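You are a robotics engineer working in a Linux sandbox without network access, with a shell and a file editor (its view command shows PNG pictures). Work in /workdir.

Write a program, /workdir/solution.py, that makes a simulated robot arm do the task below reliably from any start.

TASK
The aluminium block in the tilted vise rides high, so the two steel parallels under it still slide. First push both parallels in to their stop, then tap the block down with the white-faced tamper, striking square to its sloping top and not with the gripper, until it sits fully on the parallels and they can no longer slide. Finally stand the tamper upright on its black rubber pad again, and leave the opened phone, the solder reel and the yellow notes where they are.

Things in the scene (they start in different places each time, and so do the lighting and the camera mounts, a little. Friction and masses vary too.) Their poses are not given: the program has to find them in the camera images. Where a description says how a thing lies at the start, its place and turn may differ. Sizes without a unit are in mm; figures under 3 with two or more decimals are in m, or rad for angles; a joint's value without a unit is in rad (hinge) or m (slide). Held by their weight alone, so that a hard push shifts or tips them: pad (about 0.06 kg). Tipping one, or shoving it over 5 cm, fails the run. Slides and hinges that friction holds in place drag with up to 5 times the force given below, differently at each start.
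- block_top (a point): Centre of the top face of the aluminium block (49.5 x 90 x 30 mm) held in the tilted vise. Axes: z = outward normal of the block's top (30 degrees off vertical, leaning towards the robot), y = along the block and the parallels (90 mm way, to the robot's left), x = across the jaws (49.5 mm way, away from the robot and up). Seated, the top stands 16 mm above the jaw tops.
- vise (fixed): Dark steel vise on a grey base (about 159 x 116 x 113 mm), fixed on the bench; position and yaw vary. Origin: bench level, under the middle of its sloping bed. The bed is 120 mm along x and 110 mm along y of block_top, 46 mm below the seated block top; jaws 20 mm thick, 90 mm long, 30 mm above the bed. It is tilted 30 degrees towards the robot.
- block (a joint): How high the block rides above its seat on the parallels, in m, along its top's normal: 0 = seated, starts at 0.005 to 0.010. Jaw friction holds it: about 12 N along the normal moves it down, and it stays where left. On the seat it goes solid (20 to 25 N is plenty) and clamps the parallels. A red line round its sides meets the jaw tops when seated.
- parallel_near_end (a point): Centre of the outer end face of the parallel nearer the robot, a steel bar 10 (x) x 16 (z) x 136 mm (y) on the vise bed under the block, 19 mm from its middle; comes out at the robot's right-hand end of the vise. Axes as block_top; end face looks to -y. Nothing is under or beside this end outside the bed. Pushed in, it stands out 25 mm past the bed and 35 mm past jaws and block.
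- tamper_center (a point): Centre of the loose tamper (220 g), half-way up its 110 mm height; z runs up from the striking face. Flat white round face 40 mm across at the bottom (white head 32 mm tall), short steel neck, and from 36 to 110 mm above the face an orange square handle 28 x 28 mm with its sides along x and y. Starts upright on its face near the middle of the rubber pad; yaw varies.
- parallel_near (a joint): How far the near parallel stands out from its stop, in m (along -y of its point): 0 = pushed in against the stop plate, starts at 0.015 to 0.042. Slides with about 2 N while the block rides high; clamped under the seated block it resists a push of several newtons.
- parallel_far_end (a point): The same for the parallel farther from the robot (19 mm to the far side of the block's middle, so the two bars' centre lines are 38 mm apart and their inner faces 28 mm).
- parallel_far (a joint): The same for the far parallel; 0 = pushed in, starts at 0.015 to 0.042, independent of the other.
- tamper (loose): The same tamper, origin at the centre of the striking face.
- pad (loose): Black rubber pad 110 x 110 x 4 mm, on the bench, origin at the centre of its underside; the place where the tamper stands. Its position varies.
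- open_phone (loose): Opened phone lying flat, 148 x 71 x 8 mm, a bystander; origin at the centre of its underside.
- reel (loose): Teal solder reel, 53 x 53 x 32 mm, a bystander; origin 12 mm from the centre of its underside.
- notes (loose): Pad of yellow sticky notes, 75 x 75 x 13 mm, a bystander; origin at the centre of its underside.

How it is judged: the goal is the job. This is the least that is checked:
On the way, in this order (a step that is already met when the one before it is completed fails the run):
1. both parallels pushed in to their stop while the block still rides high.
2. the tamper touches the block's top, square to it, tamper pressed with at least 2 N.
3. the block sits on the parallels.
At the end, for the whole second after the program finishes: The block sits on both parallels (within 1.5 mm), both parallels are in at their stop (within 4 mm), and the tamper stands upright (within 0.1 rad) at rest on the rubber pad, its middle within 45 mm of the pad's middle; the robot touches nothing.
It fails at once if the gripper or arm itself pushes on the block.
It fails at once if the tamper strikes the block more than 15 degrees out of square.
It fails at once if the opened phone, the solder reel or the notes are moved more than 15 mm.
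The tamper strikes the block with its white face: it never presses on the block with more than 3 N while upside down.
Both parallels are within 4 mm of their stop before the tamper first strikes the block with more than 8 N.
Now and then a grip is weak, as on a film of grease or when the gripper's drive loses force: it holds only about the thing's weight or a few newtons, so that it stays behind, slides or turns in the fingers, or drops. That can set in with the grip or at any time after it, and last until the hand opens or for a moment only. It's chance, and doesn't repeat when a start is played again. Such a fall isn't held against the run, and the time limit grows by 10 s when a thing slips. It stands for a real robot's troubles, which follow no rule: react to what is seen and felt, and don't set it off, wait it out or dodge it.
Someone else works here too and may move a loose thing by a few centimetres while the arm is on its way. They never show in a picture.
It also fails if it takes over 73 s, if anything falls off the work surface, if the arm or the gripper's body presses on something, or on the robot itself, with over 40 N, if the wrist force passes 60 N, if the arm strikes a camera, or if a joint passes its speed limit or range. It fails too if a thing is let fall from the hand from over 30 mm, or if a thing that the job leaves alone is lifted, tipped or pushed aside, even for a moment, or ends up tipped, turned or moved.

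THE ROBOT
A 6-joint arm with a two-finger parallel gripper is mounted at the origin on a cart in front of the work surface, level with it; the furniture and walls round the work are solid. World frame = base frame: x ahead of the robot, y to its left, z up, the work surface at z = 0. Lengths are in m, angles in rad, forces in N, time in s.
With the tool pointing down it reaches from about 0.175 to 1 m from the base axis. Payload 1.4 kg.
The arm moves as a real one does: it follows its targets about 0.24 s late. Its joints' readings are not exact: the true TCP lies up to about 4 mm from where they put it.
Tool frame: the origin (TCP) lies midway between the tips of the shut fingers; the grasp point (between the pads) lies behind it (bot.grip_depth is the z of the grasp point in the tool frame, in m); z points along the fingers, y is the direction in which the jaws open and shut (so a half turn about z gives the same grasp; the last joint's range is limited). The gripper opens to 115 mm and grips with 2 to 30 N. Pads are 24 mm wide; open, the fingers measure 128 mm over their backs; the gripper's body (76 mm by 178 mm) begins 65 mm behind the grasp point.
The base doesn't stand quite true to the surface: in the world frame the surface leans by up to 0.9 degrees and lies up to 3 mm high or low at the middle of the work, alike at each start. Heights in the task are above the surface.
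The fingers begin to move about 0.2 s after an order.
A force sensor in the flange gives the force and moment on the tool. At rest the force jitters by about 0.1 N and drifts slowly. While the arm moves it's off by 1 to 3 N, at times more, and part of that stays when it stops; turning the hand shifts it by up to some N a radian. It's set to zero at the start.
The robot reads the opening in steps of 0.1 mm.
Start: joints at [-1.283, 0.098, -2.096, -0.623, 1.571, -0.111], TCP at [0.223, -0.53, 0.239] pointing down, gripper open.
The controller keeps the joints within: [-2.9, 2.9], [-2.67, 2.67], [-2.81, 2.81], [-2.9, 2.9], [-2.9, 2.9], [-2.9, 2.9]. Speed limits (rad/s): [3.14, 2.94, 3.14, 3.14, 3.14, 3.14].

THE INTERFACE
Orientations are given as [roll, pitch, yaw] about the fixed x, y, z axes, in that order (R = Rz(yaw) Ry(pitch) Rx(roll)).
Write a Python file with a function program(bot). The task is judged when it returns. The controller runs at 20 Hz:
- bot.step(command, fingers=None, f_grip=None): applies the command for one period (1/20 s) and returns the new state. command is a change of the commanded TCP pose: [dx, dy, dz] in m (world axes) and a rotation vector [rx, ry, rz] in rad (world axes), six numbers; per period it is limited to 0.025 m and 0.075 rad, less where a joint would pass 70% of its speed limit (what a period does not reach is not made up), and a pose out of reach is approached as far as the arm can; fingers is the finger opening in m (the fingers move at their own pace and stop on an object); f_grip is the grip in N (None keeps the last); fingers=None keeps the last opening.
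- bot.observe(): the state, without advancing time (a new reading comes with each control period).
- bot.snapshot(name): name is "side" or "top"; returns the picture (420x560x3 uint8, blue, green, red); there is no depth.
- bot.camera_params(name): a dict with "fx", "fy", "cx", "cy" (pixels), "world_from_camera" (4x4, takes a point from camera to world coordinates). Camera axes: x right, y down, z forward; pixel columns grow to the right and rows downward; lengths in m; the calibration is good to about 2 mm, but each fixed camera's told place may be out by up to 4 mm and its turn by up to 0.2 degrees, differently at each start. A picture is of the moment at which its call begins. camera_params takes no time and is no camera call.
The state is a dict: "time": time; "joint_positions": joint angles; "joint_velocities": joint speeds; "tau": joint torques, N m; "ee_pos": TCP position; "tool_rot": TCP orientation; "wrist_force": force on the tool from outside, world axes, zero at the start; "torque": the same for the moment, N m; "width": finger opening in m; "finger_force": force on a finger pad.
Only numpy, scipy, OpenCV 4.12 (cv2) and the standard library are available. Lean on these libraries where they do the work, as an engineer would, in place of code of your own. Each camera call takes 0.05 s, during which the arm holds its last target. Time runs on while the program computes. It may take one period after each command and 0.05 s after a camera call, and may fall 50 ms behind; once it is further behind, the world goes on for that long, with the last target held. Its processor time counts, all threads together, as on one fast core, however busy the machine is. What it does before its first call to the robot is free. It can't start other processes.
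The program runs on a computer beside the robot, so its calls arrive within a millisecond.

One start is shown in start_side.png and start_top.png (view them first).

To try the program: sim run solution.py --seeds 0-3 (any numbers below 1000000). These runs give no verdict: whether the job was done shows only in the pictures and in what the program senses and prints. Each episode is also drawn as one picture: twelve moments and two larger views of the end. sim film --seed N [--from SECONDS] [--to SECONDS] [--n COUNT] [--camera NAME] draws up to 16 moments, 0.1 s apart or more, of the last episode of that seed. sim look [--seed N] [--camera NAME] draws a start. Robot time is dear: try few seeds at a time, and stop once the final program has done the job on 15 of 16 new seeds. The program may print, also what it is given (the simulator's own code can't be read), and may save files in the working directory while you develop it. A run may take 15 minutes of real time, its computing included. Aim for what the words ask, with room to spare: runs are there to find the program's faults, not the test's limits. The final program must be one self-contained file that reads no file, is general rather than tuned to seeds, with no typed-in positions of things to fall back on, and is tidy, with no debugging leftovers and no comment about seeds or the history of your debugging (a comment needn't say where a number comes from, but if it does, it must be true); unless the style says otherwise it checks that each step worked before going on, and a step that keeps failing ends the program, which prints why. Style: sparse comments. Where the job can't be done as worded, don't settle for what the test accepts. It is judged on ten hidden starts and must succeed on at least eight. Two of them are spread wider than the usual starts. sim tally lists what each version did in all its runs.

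View /workdir/start_side.png

View /workdir/start_top.png

```bash
cd /workdir; ls -la; sim --help; sim run --help; sim look --help; sim film --help; python3 -c "import cv2,scipy;print(cv2.__version__,scipy.__version__)"; nproc
```

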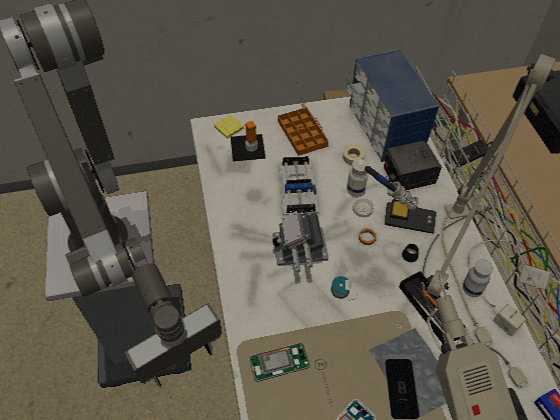

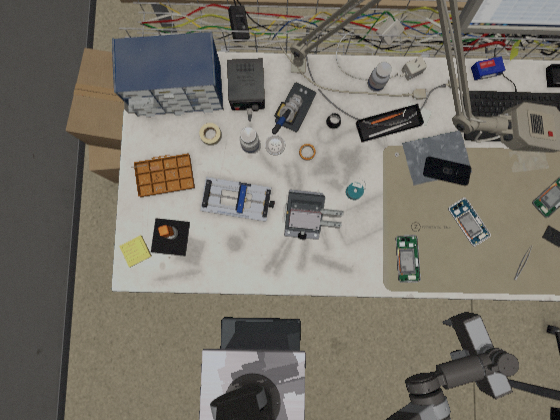

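```text
total 772
drwxr-xr-x  3 agent agent   4096 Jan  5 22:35 .
drwxr-xr-x 23 root  root    4096 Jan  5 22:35 ..
drwxr-xr-x  2 agent agent   4096 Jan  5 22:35 pics
-rw-r--r--  1 agent agent 395981 Jan  1  1970 start_side.png
-rw-r--r--  1 agent agent 379227 Jan  1  1970 start_top.png
usage: sim [-h] {run,look,film,tally} ...

positional arguments:
  {run,look,film,tally}

options:
  -h, --help            show this help message and exit
usage: sim run [-h] [--seeds SEEDS] [--film] program

positional arguments:
  program

options:
  -h, --help     show this help message and exit
  --seeds SEEDS
  --film
usage: sim look [-h] [--seed SEED] [--camera CAMERA]

options:
  -h, --help       show this help message and exit
  --seed SEED
  --camera CAMERA
usage: sim film [-h] [--seed SEED] [--from START] [--to STOP] [--n N]
                [--camera CAMERA]

options:
  -h, --help       show this help message and exit
  --seed SEED
  --from START
  --to STOP
  --n N
  --camera CAMERA
4.12.0 1.16.1
4
```

```bash
cd /workdir; mkdir -p data; cat > grab.py <<'E'
import numpy as np, cv2, pickle, time, os
def program(bot):
    d={}
    for n in ("side","top"):
        d[n]=[bot.snapshot(n) for _ in range(3)]; d[n+"_p"]=bot.camera_params(n)
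    d['s']=bot.observe()
    k=len(os.listdir('/workdir/data'))
    print(k,d['side_p'],d['top_p'],d['s'],bot.grip_depth,[a for a in dir(bot) if a[0]!='_'])
    pickle.dump(d,open('/workdir/data/g_%d.pkl'%int(abs(d['top_p']['world_from_camera'][0][3])*1e7),'wb'))
E
time sim run grab.py --seeds 0-5; sim look --seed 0; ls -la pics data; sim tally
```

```text
seed 0: ran (1.6 s)
  peaks (forces smoothed over 0.04 s; joint_speed as a share of its limit): {'wrist_N': 0.02, 'joint_speed': 0.0}
  printed:
    3 {'fx': 554.6760087161067, 'fy': 554.6760087161067, 'cx': 285.0699108312973, 'cy': 211.51999851424958, 'world_from_camera': array([[ 0.96211422, -0.22759292,  0.15012561,  0.31460221],
           [-0.27225383, -0.7724219 ,  0.57379636, -0.98369163],
           [-0.01463168, -0.59292991, -0.80512113,  1.35906423],
           [ 0.        ,  0.        ,  0.        ,  1.        ]])} {'fx': 443.4136722170017, 'fy': 443.4136722170017, 'cx': 280.45792874588574, 'cy': 210.14556456350184, 'world_from_camera': array([[ 0.00408741, -0.99309998,  0.11719948,  0.41528695],
           [-0.99995155, -0.00510855, -0.00841377, -0.04420828],
           [ 0.00895444, -0.11715941, -0.99307275,  1.39768397],
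           [ 0.        ,  0.        ,  0.        ,  1.        ]])} {'time': 0.3, 'joint_positions': array([-1.28340305,  0.09859294, -2.09715077, -0.62241716,  1.57079317,
           -0.11140292]), 'joint_velocities': array([ 9.94606041e-05,  5.46166523e-04, -2.50852656e-04,  4.75160007e-04,
            7.01722859e-05,  6.98644099e-04]), 'tau': array([ 1.18703313e-01, -1.78550174e+01,  1.40600244e+01, -2.31515276e+00,
            2.52703807e-04,  6.68120778e-03]), 'ee_pos': array([ 0.22305024, -0.52912662,  0.23729568]), 'tool_rot': array([-3.14131450e+00,  2.51489579e-03, -1.17199977e+00]), 'wrist_force': array([-0.10548964, -0.02734643, -0.06570796]), 'torque': array([ 0.0196589 , -0.00451545, -0.00121672]), 'finger_force': 0.0, 'width': 0.11515500000000001} -0.0115 ['Unreachable', 'camera_params', 'grip_depth', 'observe', 'snapshot', 'step']
seed 1: ran (1.6 s)
  peaks (forces smoothed over 0.04 s; joint_speed as a share of its limit): {'wrist_N': 0.02, 'joint_speed': 0.0}
  printed:
    1 {'fx': 554.6760087161067, 'fy': 554.6760087161067, 'cx': 285.0699108312973, 'cy': 211.51999851424958, 'world_from_camera': array([[ 0.96829514, -0.2082815 ,  0.13792514,  0.33218398],
           [-0.24971685, -0.79203706,  0.55706264, -0.97833395],
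           [-0.00678402, -0.57384327, -0.81893704,  1.3819477 ],
           [ 0.        ,  0.        ,  0.        ,  1.        ]])} {'fx': 443.4136722170017, 'fy': 443.4136722170017, 'cx': 280.45792874588574, 'cy': 210.14556456350184, 'world_from_camera': array([[-0.01928673, -0.99552254,  0.09253592,  0.41752984],
           [-0.99972908,  0.01799612, -0.01476146, -0.05567357],
           [ 0.01303008, -0.09279555, -0.99559992,  1.39486184],
           [ 0.        ,  0.        ,  0.        ,  1.        ]])} {'time': 0.3, 'joint_positions': array([-1.283408  ,  0.09857457, -2.09714842, -0.6224256 ,  1.57078865,
           -0.111401  ]), 'joint_velocities': array([ 6.51307853e-04,  1.64979047e-05, -7.41044331e-04,  1.29898378e-03,
            2.76189011e-04,  3.59436752e-04]), 'tau': array([  0.12926886, -17.8112264 ,  14.00055682,  -2.27031566,
            -0.02883584,   0.03893726]), 'ee_pos': array([ 0.22304773, -0.52913148,  0.23730882]), 'tool_rot': array([-3.14132223e+00,  2.48641011e-03, -1.17200665e+00]), 'wrist_force': array([-0.13873442, -0.13156801, -0.01957371]), 'torque': array([ 0.0081453 , -0.0042102 ,  0.00179342]), 'finger_force': 0.0, 'width': 0.11515500000000001} -0.0115 ['Unreachable', 'camera_params', 'grip_depth', 'observe', 'snapshot', 'step']
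seed 2: ran (1.6 s)
  peaks (forces smoothed over 0.04 s; joint_speed as a share of its limit): {'wrist_N': 0.02, 'joint_speed': 0.0}
  printed:
    0 {'fx': 554.6760087161067, 'fy': 554.6760087161067, 'cx': 285.0699108312973, 'cy': 211.51999851424958, 'world_from_camera': array([[ 0.96594013, -0.21291212,  0.14706491,  0.33669709],
           [-0.25852886, -0.76973994,  0.58366364, -0.98465493],
           [-0.01106733, -0.60180466, -0.79856663,  1.37671364],
           [ 0.        ,  0.        ,  0.        ,  1.        ]])} {'fx': 443.4136722170017, 'fy': 443.4136722170017, 'cx': 280.45792874588574, 'cy': 210.14556456350184, 'world_from_camera': array([[-2.89719152e-02, -9.93204381e-01,  1.12719497e-01,
             4.02112783e-01],
           [-9.99579437e-01,  2.86453808e-02, -4.51574937e-03,
            -6.20576043e-02],
           [ 1.25616914e-03, -1.12802921e-01, -9.93616588e-01,
             1.42157825e+00],
           [ 0.00000000e+00,  0.00000000e+00,  0.00000000e+00,
             1.00000000e+00]])} {'time': 0.3, 'joint_positions': array([-1.28341172,  0.09858755, -2.09714562, -0.62241928,  1.57079631,
           -0.11141186]), 'joint_velocities': array([ 2.88236649e-04,  2.97970917e-05, -4.29893618e-04,  1.27618745e-03,
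            5.69713232e-04,  3.90869760e-04]), 'tau': array([ 1.16603903e-01, -1.78318361e+01,  1.40116323e+01, -2.27185716e+00,
           -7.21841990e-03, -8.26385587e-03]), 'ee_pos': array([ 0.22304716, -0.52913133,  0.23730183]), 'tool_rot': array([-3.14131277e+00,  2.50195582e-03, -1.17199951e+00]), 'wrist_force': array([ 0.10814135, -0.15597079, -0.00711651]), 'torque': array([-0.00042618,  0.01849499,  0.00257405]), 'finger_force': 0.0, 'width': 0.11515500000000001} -0.0115 ['Unreachable', 'camera_params', 'grip_depth', 'observe', 'snapshot', 'step']
seed 3: ran (1.6 s)
  peaks (forces smoothed over 0.04 s; joint_speed as a share of its limit): {'wrist_N': 0.02, 'joint_speed': 0.0}
  printed:
    2 {'fx': 554.6760087161067, 'fy': 554.6760087161067, 'cx': 285.0699108312973, 'cy': 211.51999851424958, 'world_from_camera': array([[ 0.97066612, -0.18289151,  0.15607042,  0.31429474],
           [-0.23981407, -0.78295943,  0.57398933, -0.98802964],
           [ 0.01721903, -0.59457988, -0.80385215,  1.37313806],
           [ 0.        ,  0.        ,  0.        ,  1.        ]])} {'fx': 443.4136722170017, 'fy': 443.4136722170017, 'cx': 280.45792874588574, 'cy': 210.14556456350184, 'world_from_camera': array([[-0.01253966, -0.99489865,  0.10009714,  0.41758454],
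           [-0.99991956,  0.01228614, -0.00314885, -0.06264051],
           [ 0.00190298, -0.10012858, -0.99497269,  1.41688367],
           [ 0.        ,  0.        ,  0.        ,  1.        ]])} {'time': 0.3, 'joint_positions': array([-1.28340682,  0.09859896, -2.09715793, -0.62242295,  1.57080007,
           -0.11140358]), 'joint_velocities': array([ 7.22694728e-04,  1.04852133e-03, -3.28190569e-04,  1.48539014e-03,
           -2.06699229e-04, -3.56463321e-05]), 'tau': array([ 6.13984464e-02, -1.78877592e+01,  1.40106645e+01, -2.28401459e+00,
           -1.51670372e-02, -9.14632083e-02]), 'ee_pos': array([ 0.22304897, -0.52912476,  0.23728944]), 'tool_rot': array([-3.14130682e+00,  2.52145877e-03, -1.17200289e+00]), 'wrist_force': array([-0.01237342,  0.04526914, -0.05866344]), 'torque': array([0.00876669, 0.01132042, 0.01384912]), 'finger_force': 0.0, 'width': 0.11515500000000001} -0.0115 ['Unreachable', 'camera_params', 'grip_depth', 'observe', 'snapshot', 'step']
seed 4: ran (1.6 s)
  peaks (forces smoothed over 0.04 s; joint_speed as a share of its limit): {'wrist_N': 0.02, 'joint_speed': 0.0}
  printed:
    5 {'fx': 554.6760087161067, 'fy': 554.6760087161067, 'cx': 285.0699108312973, 'cy': 211.51999851424958, 'world_from_camera': array([[ 0.96832103, -0.19512548,  0.1558218 ,  0.32129476],
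           [-0.24940076, -0.78670157,  0.56471223, -0.97637141],
           [ 0.01239551, -0.5856848 , -0.81044412,  1.3824667 ],
           [ 0.        ,  0.        ,  0.        ,  1.        ]])} {'fx': 443.4136722170017, 'fy': 443.4136722170017, 'cx': 280.45792874588574, 'cy': 210.14556456350184, 'world_from_camera': array([[-0.03145028, -0.99238487,  0.11909299,  0.41930368],
           [-0.99943165,  0.02977734, -0.01580134, -0.0571939 ],
           [ 0.01213474, -0.11952226, -0.99275736,  1.39233986],
           [ 0.        ,  0.        ,  0.        ,  1.        ]])} {'time': 0.3, 'joint_positions': array([-1.28341558,  0.09859216, -2.09715087, -0.62242353,  1.57079542,
           -0.1114036 ]), 'joint_velocities': array([ 0.00073826, -0.00025059, -0.00033021,  0.00186233,  0.0002525 ,
            0.00035982]), 'tau': array([ 1.33238869e-01, -1.78654719e+01,  1.40413306e+01, -2.26226456e+00,
           -1.56205727e-02, -2.58088883e-02]), 'ee_pos': array([ 0.22304445, -0.52913056,  0.23729715]), 'tool_rot': array([-3.14131304e+00,  2.50763038e-03, -1.17201162e+00]), 'wrist_force': array([ 0.14368622, -0.22715859,  0.0098503 ]), 'torque': array([ 0.00795659, -0.0118181 ,  0.01172715]), 'finger_force': 0.0, 'width': 0.11515500000000001} -0.0115 ['Unreachable', 'camera_params', 'grip_depth', 'observe', 'snapshot', 'step']
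seed 5: ran (1.6 s)
  peaks (forces smoothed over 0.04 s; joint_speed as a share of its limit): {'wrist_N': 0.02, 'joint_speed': 0.0}
  printed:
    4 {'fx': 554.6760087161067, 'fy': 554.6760087161067, 'cx': 285.0699108312973, 'cy': 211.51999851424958, 'world_from_camera': array([[ 0.97223209, -0.19463502,  0.12993062,  0.34420346],
           [-0.23365009, -0.77618783,  0.58561086, -0.98843684],
           [-0.01312981, -0.59970798, -0.80011121,  1.3667585 ],
           [ 0.        ,  0.        ,  0.        ,  1.        ]])} {'fx': 443.4136722170017, 'fy': 443.4136722170017, 'cx': 280.45792874588574, 'cy': 210.14556456350184, 'world_from_camera': array([[-0.01842152, -0.99205451,  0.12445279,  0.39316547],
           [-0.9997942 ,  0.01721967, -0.01072603, -0.05644378],
           [ 0.00849777, -0.12462476, -0.99216755,  1.42181905],
           [ 0.        ,  0.        ,  0.        ,  1.        ]])} {'time': 0.3, 'joint_positions': array([-1.28340614,  0.09858052, -2.09714653, -0.62243478,  1.57079458,
           -0.1113904 ]), 'joint_velocities': array([ 0.00012214,  0.00025469, -0.00046164,  0.00126588,  0.00032214,
            0.00055444]), 'tau': array([ 1.13704069e-01, -1.78243717e+01,  1.40647247e+01, -2.20570698e+00,
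           -2.28304406e-04, -2.20538211e-02]), 'ee_pos': array([ 0.22305066, -0.5291332 ,  0.23730796]), 'tool_rot': array([-3.14131694e+00,  2.48067226e-03, -1.17201540e+00]), 'wrist_force': array([ 0.07810526, -0.04538853, -0.03144843]), 'torque': array([ 0.00417219, -0.00375476, -0.00976686]), 'finger_force': 0.0, 'width': 0.11515500000000001} -0.0115 ['Unreachable', 'camera_params', 'grip_depth', 'observe', 'snapshot', 'step']
6 run
picture: /workdir/pics/look_1.png
data:
total 24824
drwxr-xr-x 2 agent agent    4096 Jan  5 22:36 .
drwxr-xr-x 4 agent agent    4096 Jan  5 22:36 ..
-rw-r--r-- 1 agent agent 4235135 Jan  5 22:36 g_3931654.pkl
-rw-r--r-- 1 agent agent 4235135 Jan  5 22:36 g_4021127.pkl
-rw-r--r-- 1 agent agent 4235135 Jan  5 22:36 g_4152869.pkl
-rw-r--r-- 1 agent agent 4235135 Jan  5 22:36 g_4175298.pkl
-rw-r--r-- 1 agent agent 4235135 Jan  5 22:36 g_4175845.pkl
-rw-r--r-- 1 agent agent 4235135 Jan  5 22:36 g_4193036.pkl

pics:
total 392
drwxr-xr-x 2 agent agent   4096 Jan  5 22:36 .
drwxr-xr-x 4 agent agent   4096 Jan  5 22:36 ..
-rw-r--r-- 1 agent agent 391787 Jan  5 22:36 look_1.png
version 1, grab.py: 6 runs, on seeds 0-5; peak wrist force 0 N, highest fall 0 mm, largest shift of a thing to be left alone 0 mm
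The program as it stands hasn't run.

real	0m11.226s
user	0m0.020s
sys	0m0.004s
```

```bash
cd /workdir; cd data; mv g_4152869.pkl s0.pkl; mv g_4175298.pkl s1.pkl; mv g_4021127.pkl s2.pkl; mv g_4175845.pkl s3.pkl; mv g_4193036.pkl s4.pkl; mv g_3931654.pkl s5.pkl; cd ..
cat > v.py <<'E'
import pickle,cv2,numpy as np
D=[pickle.load(open(f'data/s{i}.pkl','rb')) for i in range(6)]
for n in('top','side'):
    ims=[d[n][0] for d in D]
    cv2.imwrite(f'pics/all_{n}.png',np.vstack([np.hstack(ims[:3]),np.hstack(ims[3:])]))
print(np.std(D[0]['top'][0].astype(float)-D[0]['top'][1]))
E
python3 v.py
```

View /workdir/pics/all_top.png

View /workdir/pics/all_side.png

```text
2.419091448788747
```

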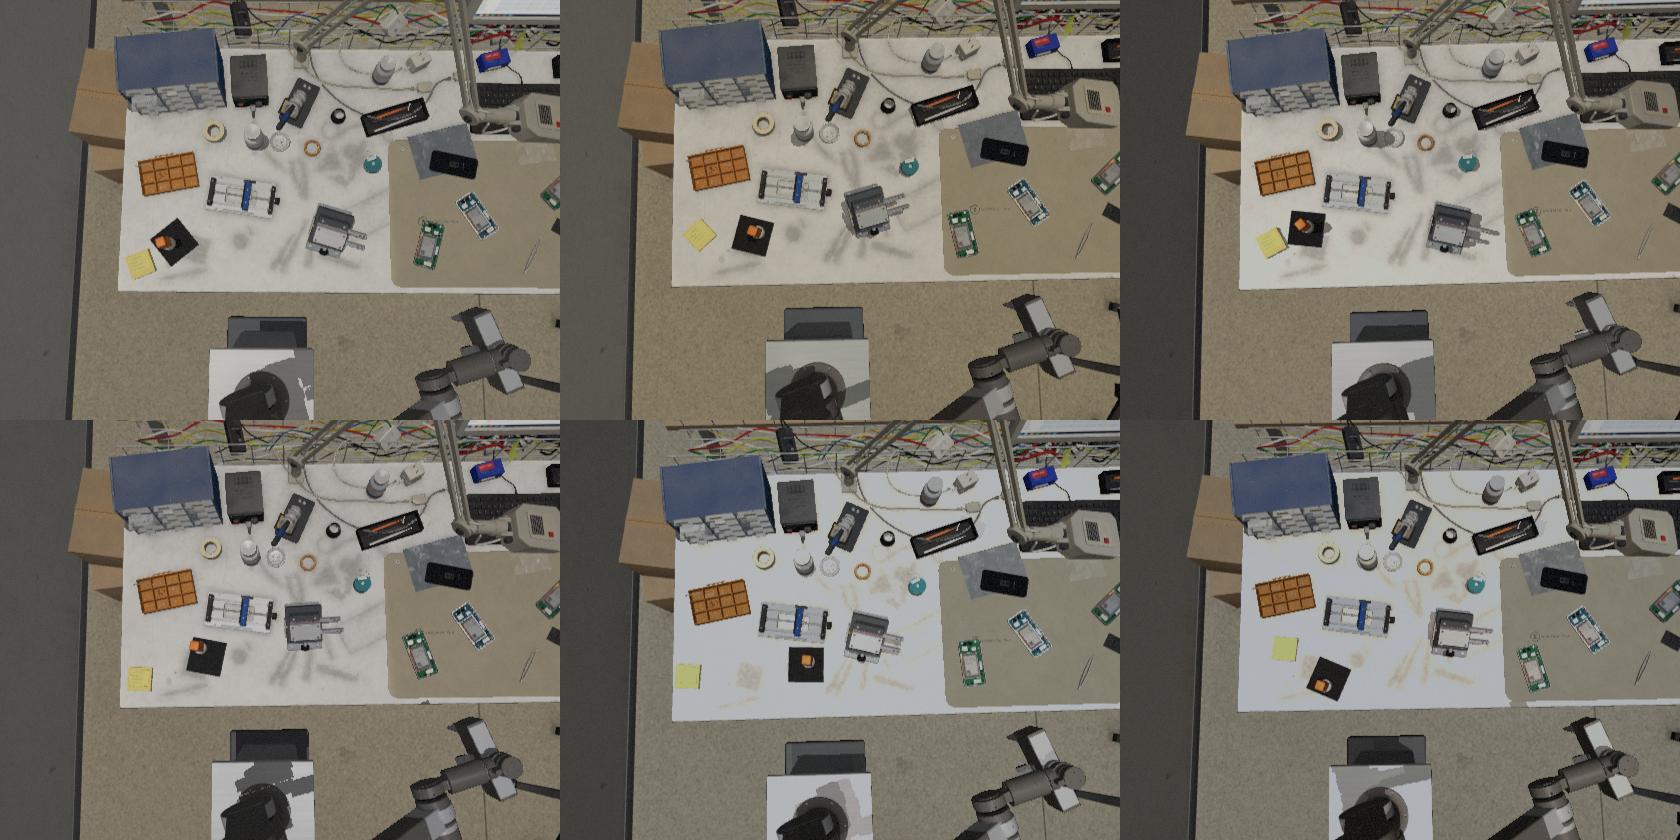

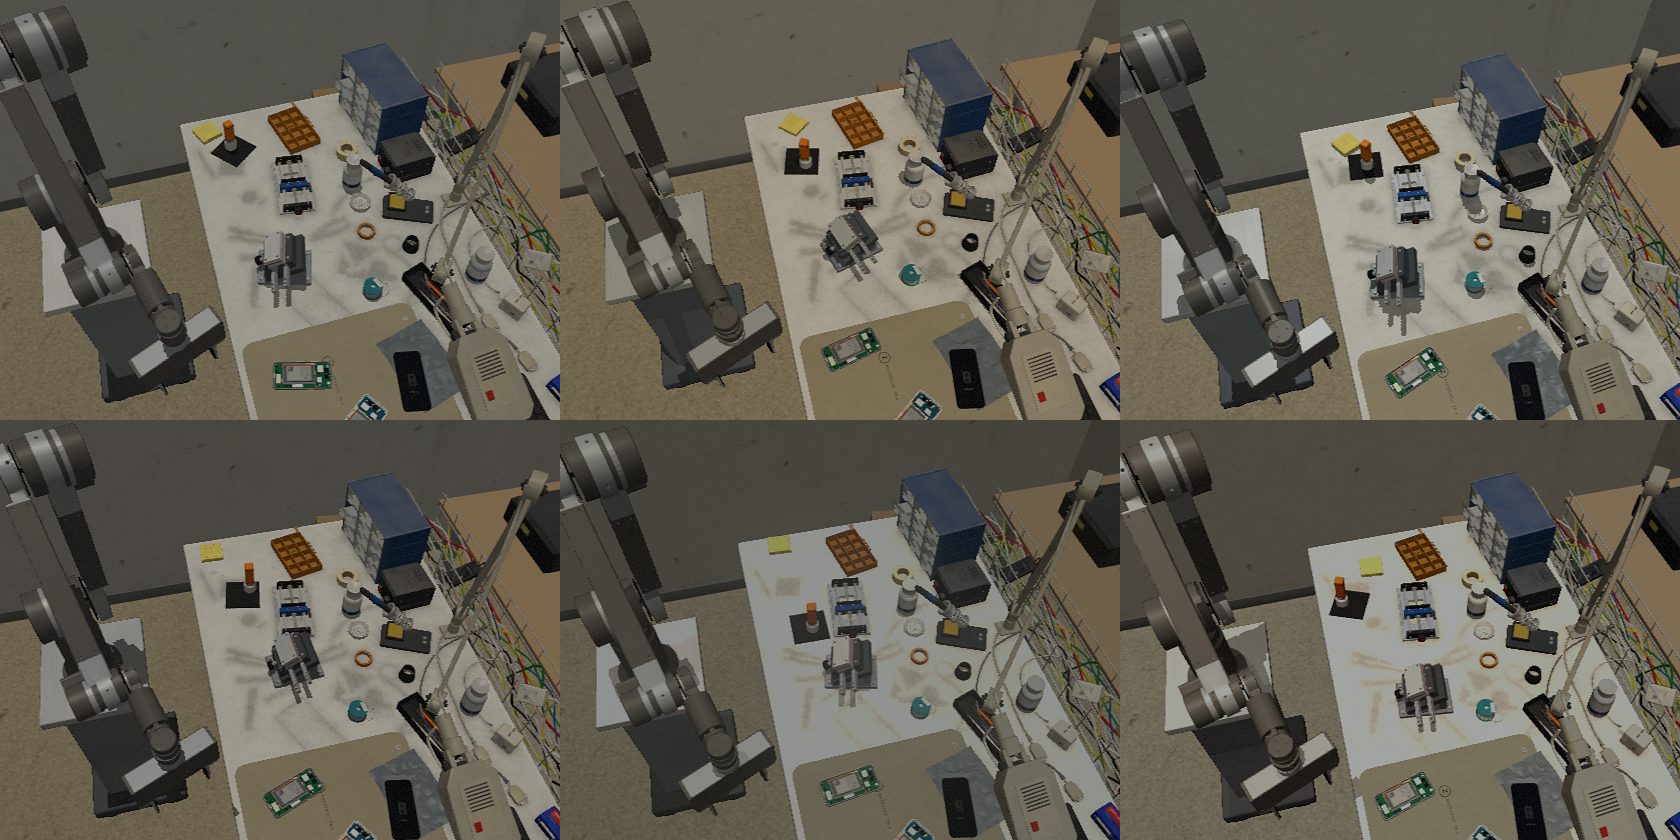

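```bash
cd /workdir; cat > v.py <<'E'
import pickle,cv2,numpy as np
D=[pickle.load(open(f'data/s{i}.pkl','rb')) for i in range(6)]
C={'top':[(335,231),(312,211),(335,228),(310,207),(312,217),(336,214)],'side':[(281,266),(291,243),(278,280),(294,243),(290,247),(305,273)]}
T={'top':[(172,241),(192,235),(186,228),(204,235),(246,243),(207,260)],'side':[(232,143),(242,155),(245,160),(244,165),(250,200),(229,177)]}
for nm,CC,r,s in(('v',C,42,7),('t',T,28,8)):
  for n in('top','side'):
    ims=[cv2.resize(np.mean(d[n],0)[c[1]-r:c[1]+r,c[0]-r:c[0]+r]*1.3,None,fx=s,fy=s,interpolation=cv2.INTER_CUBIC) for d,c in zip(D,CC[n])]
    cv2.imwrite(f'pics/{nm}_{n}.png',np.vstack([np.hstack(ims[:3]),np.hstack(ims[3:])]))
E
python3 v.py 2>/dev/null
```

View /workdir/pics/v_top.png

View /workdir/pics/v_side.png

View /workdir/pics/t_top.png

View /workdir/pics/t_side.png

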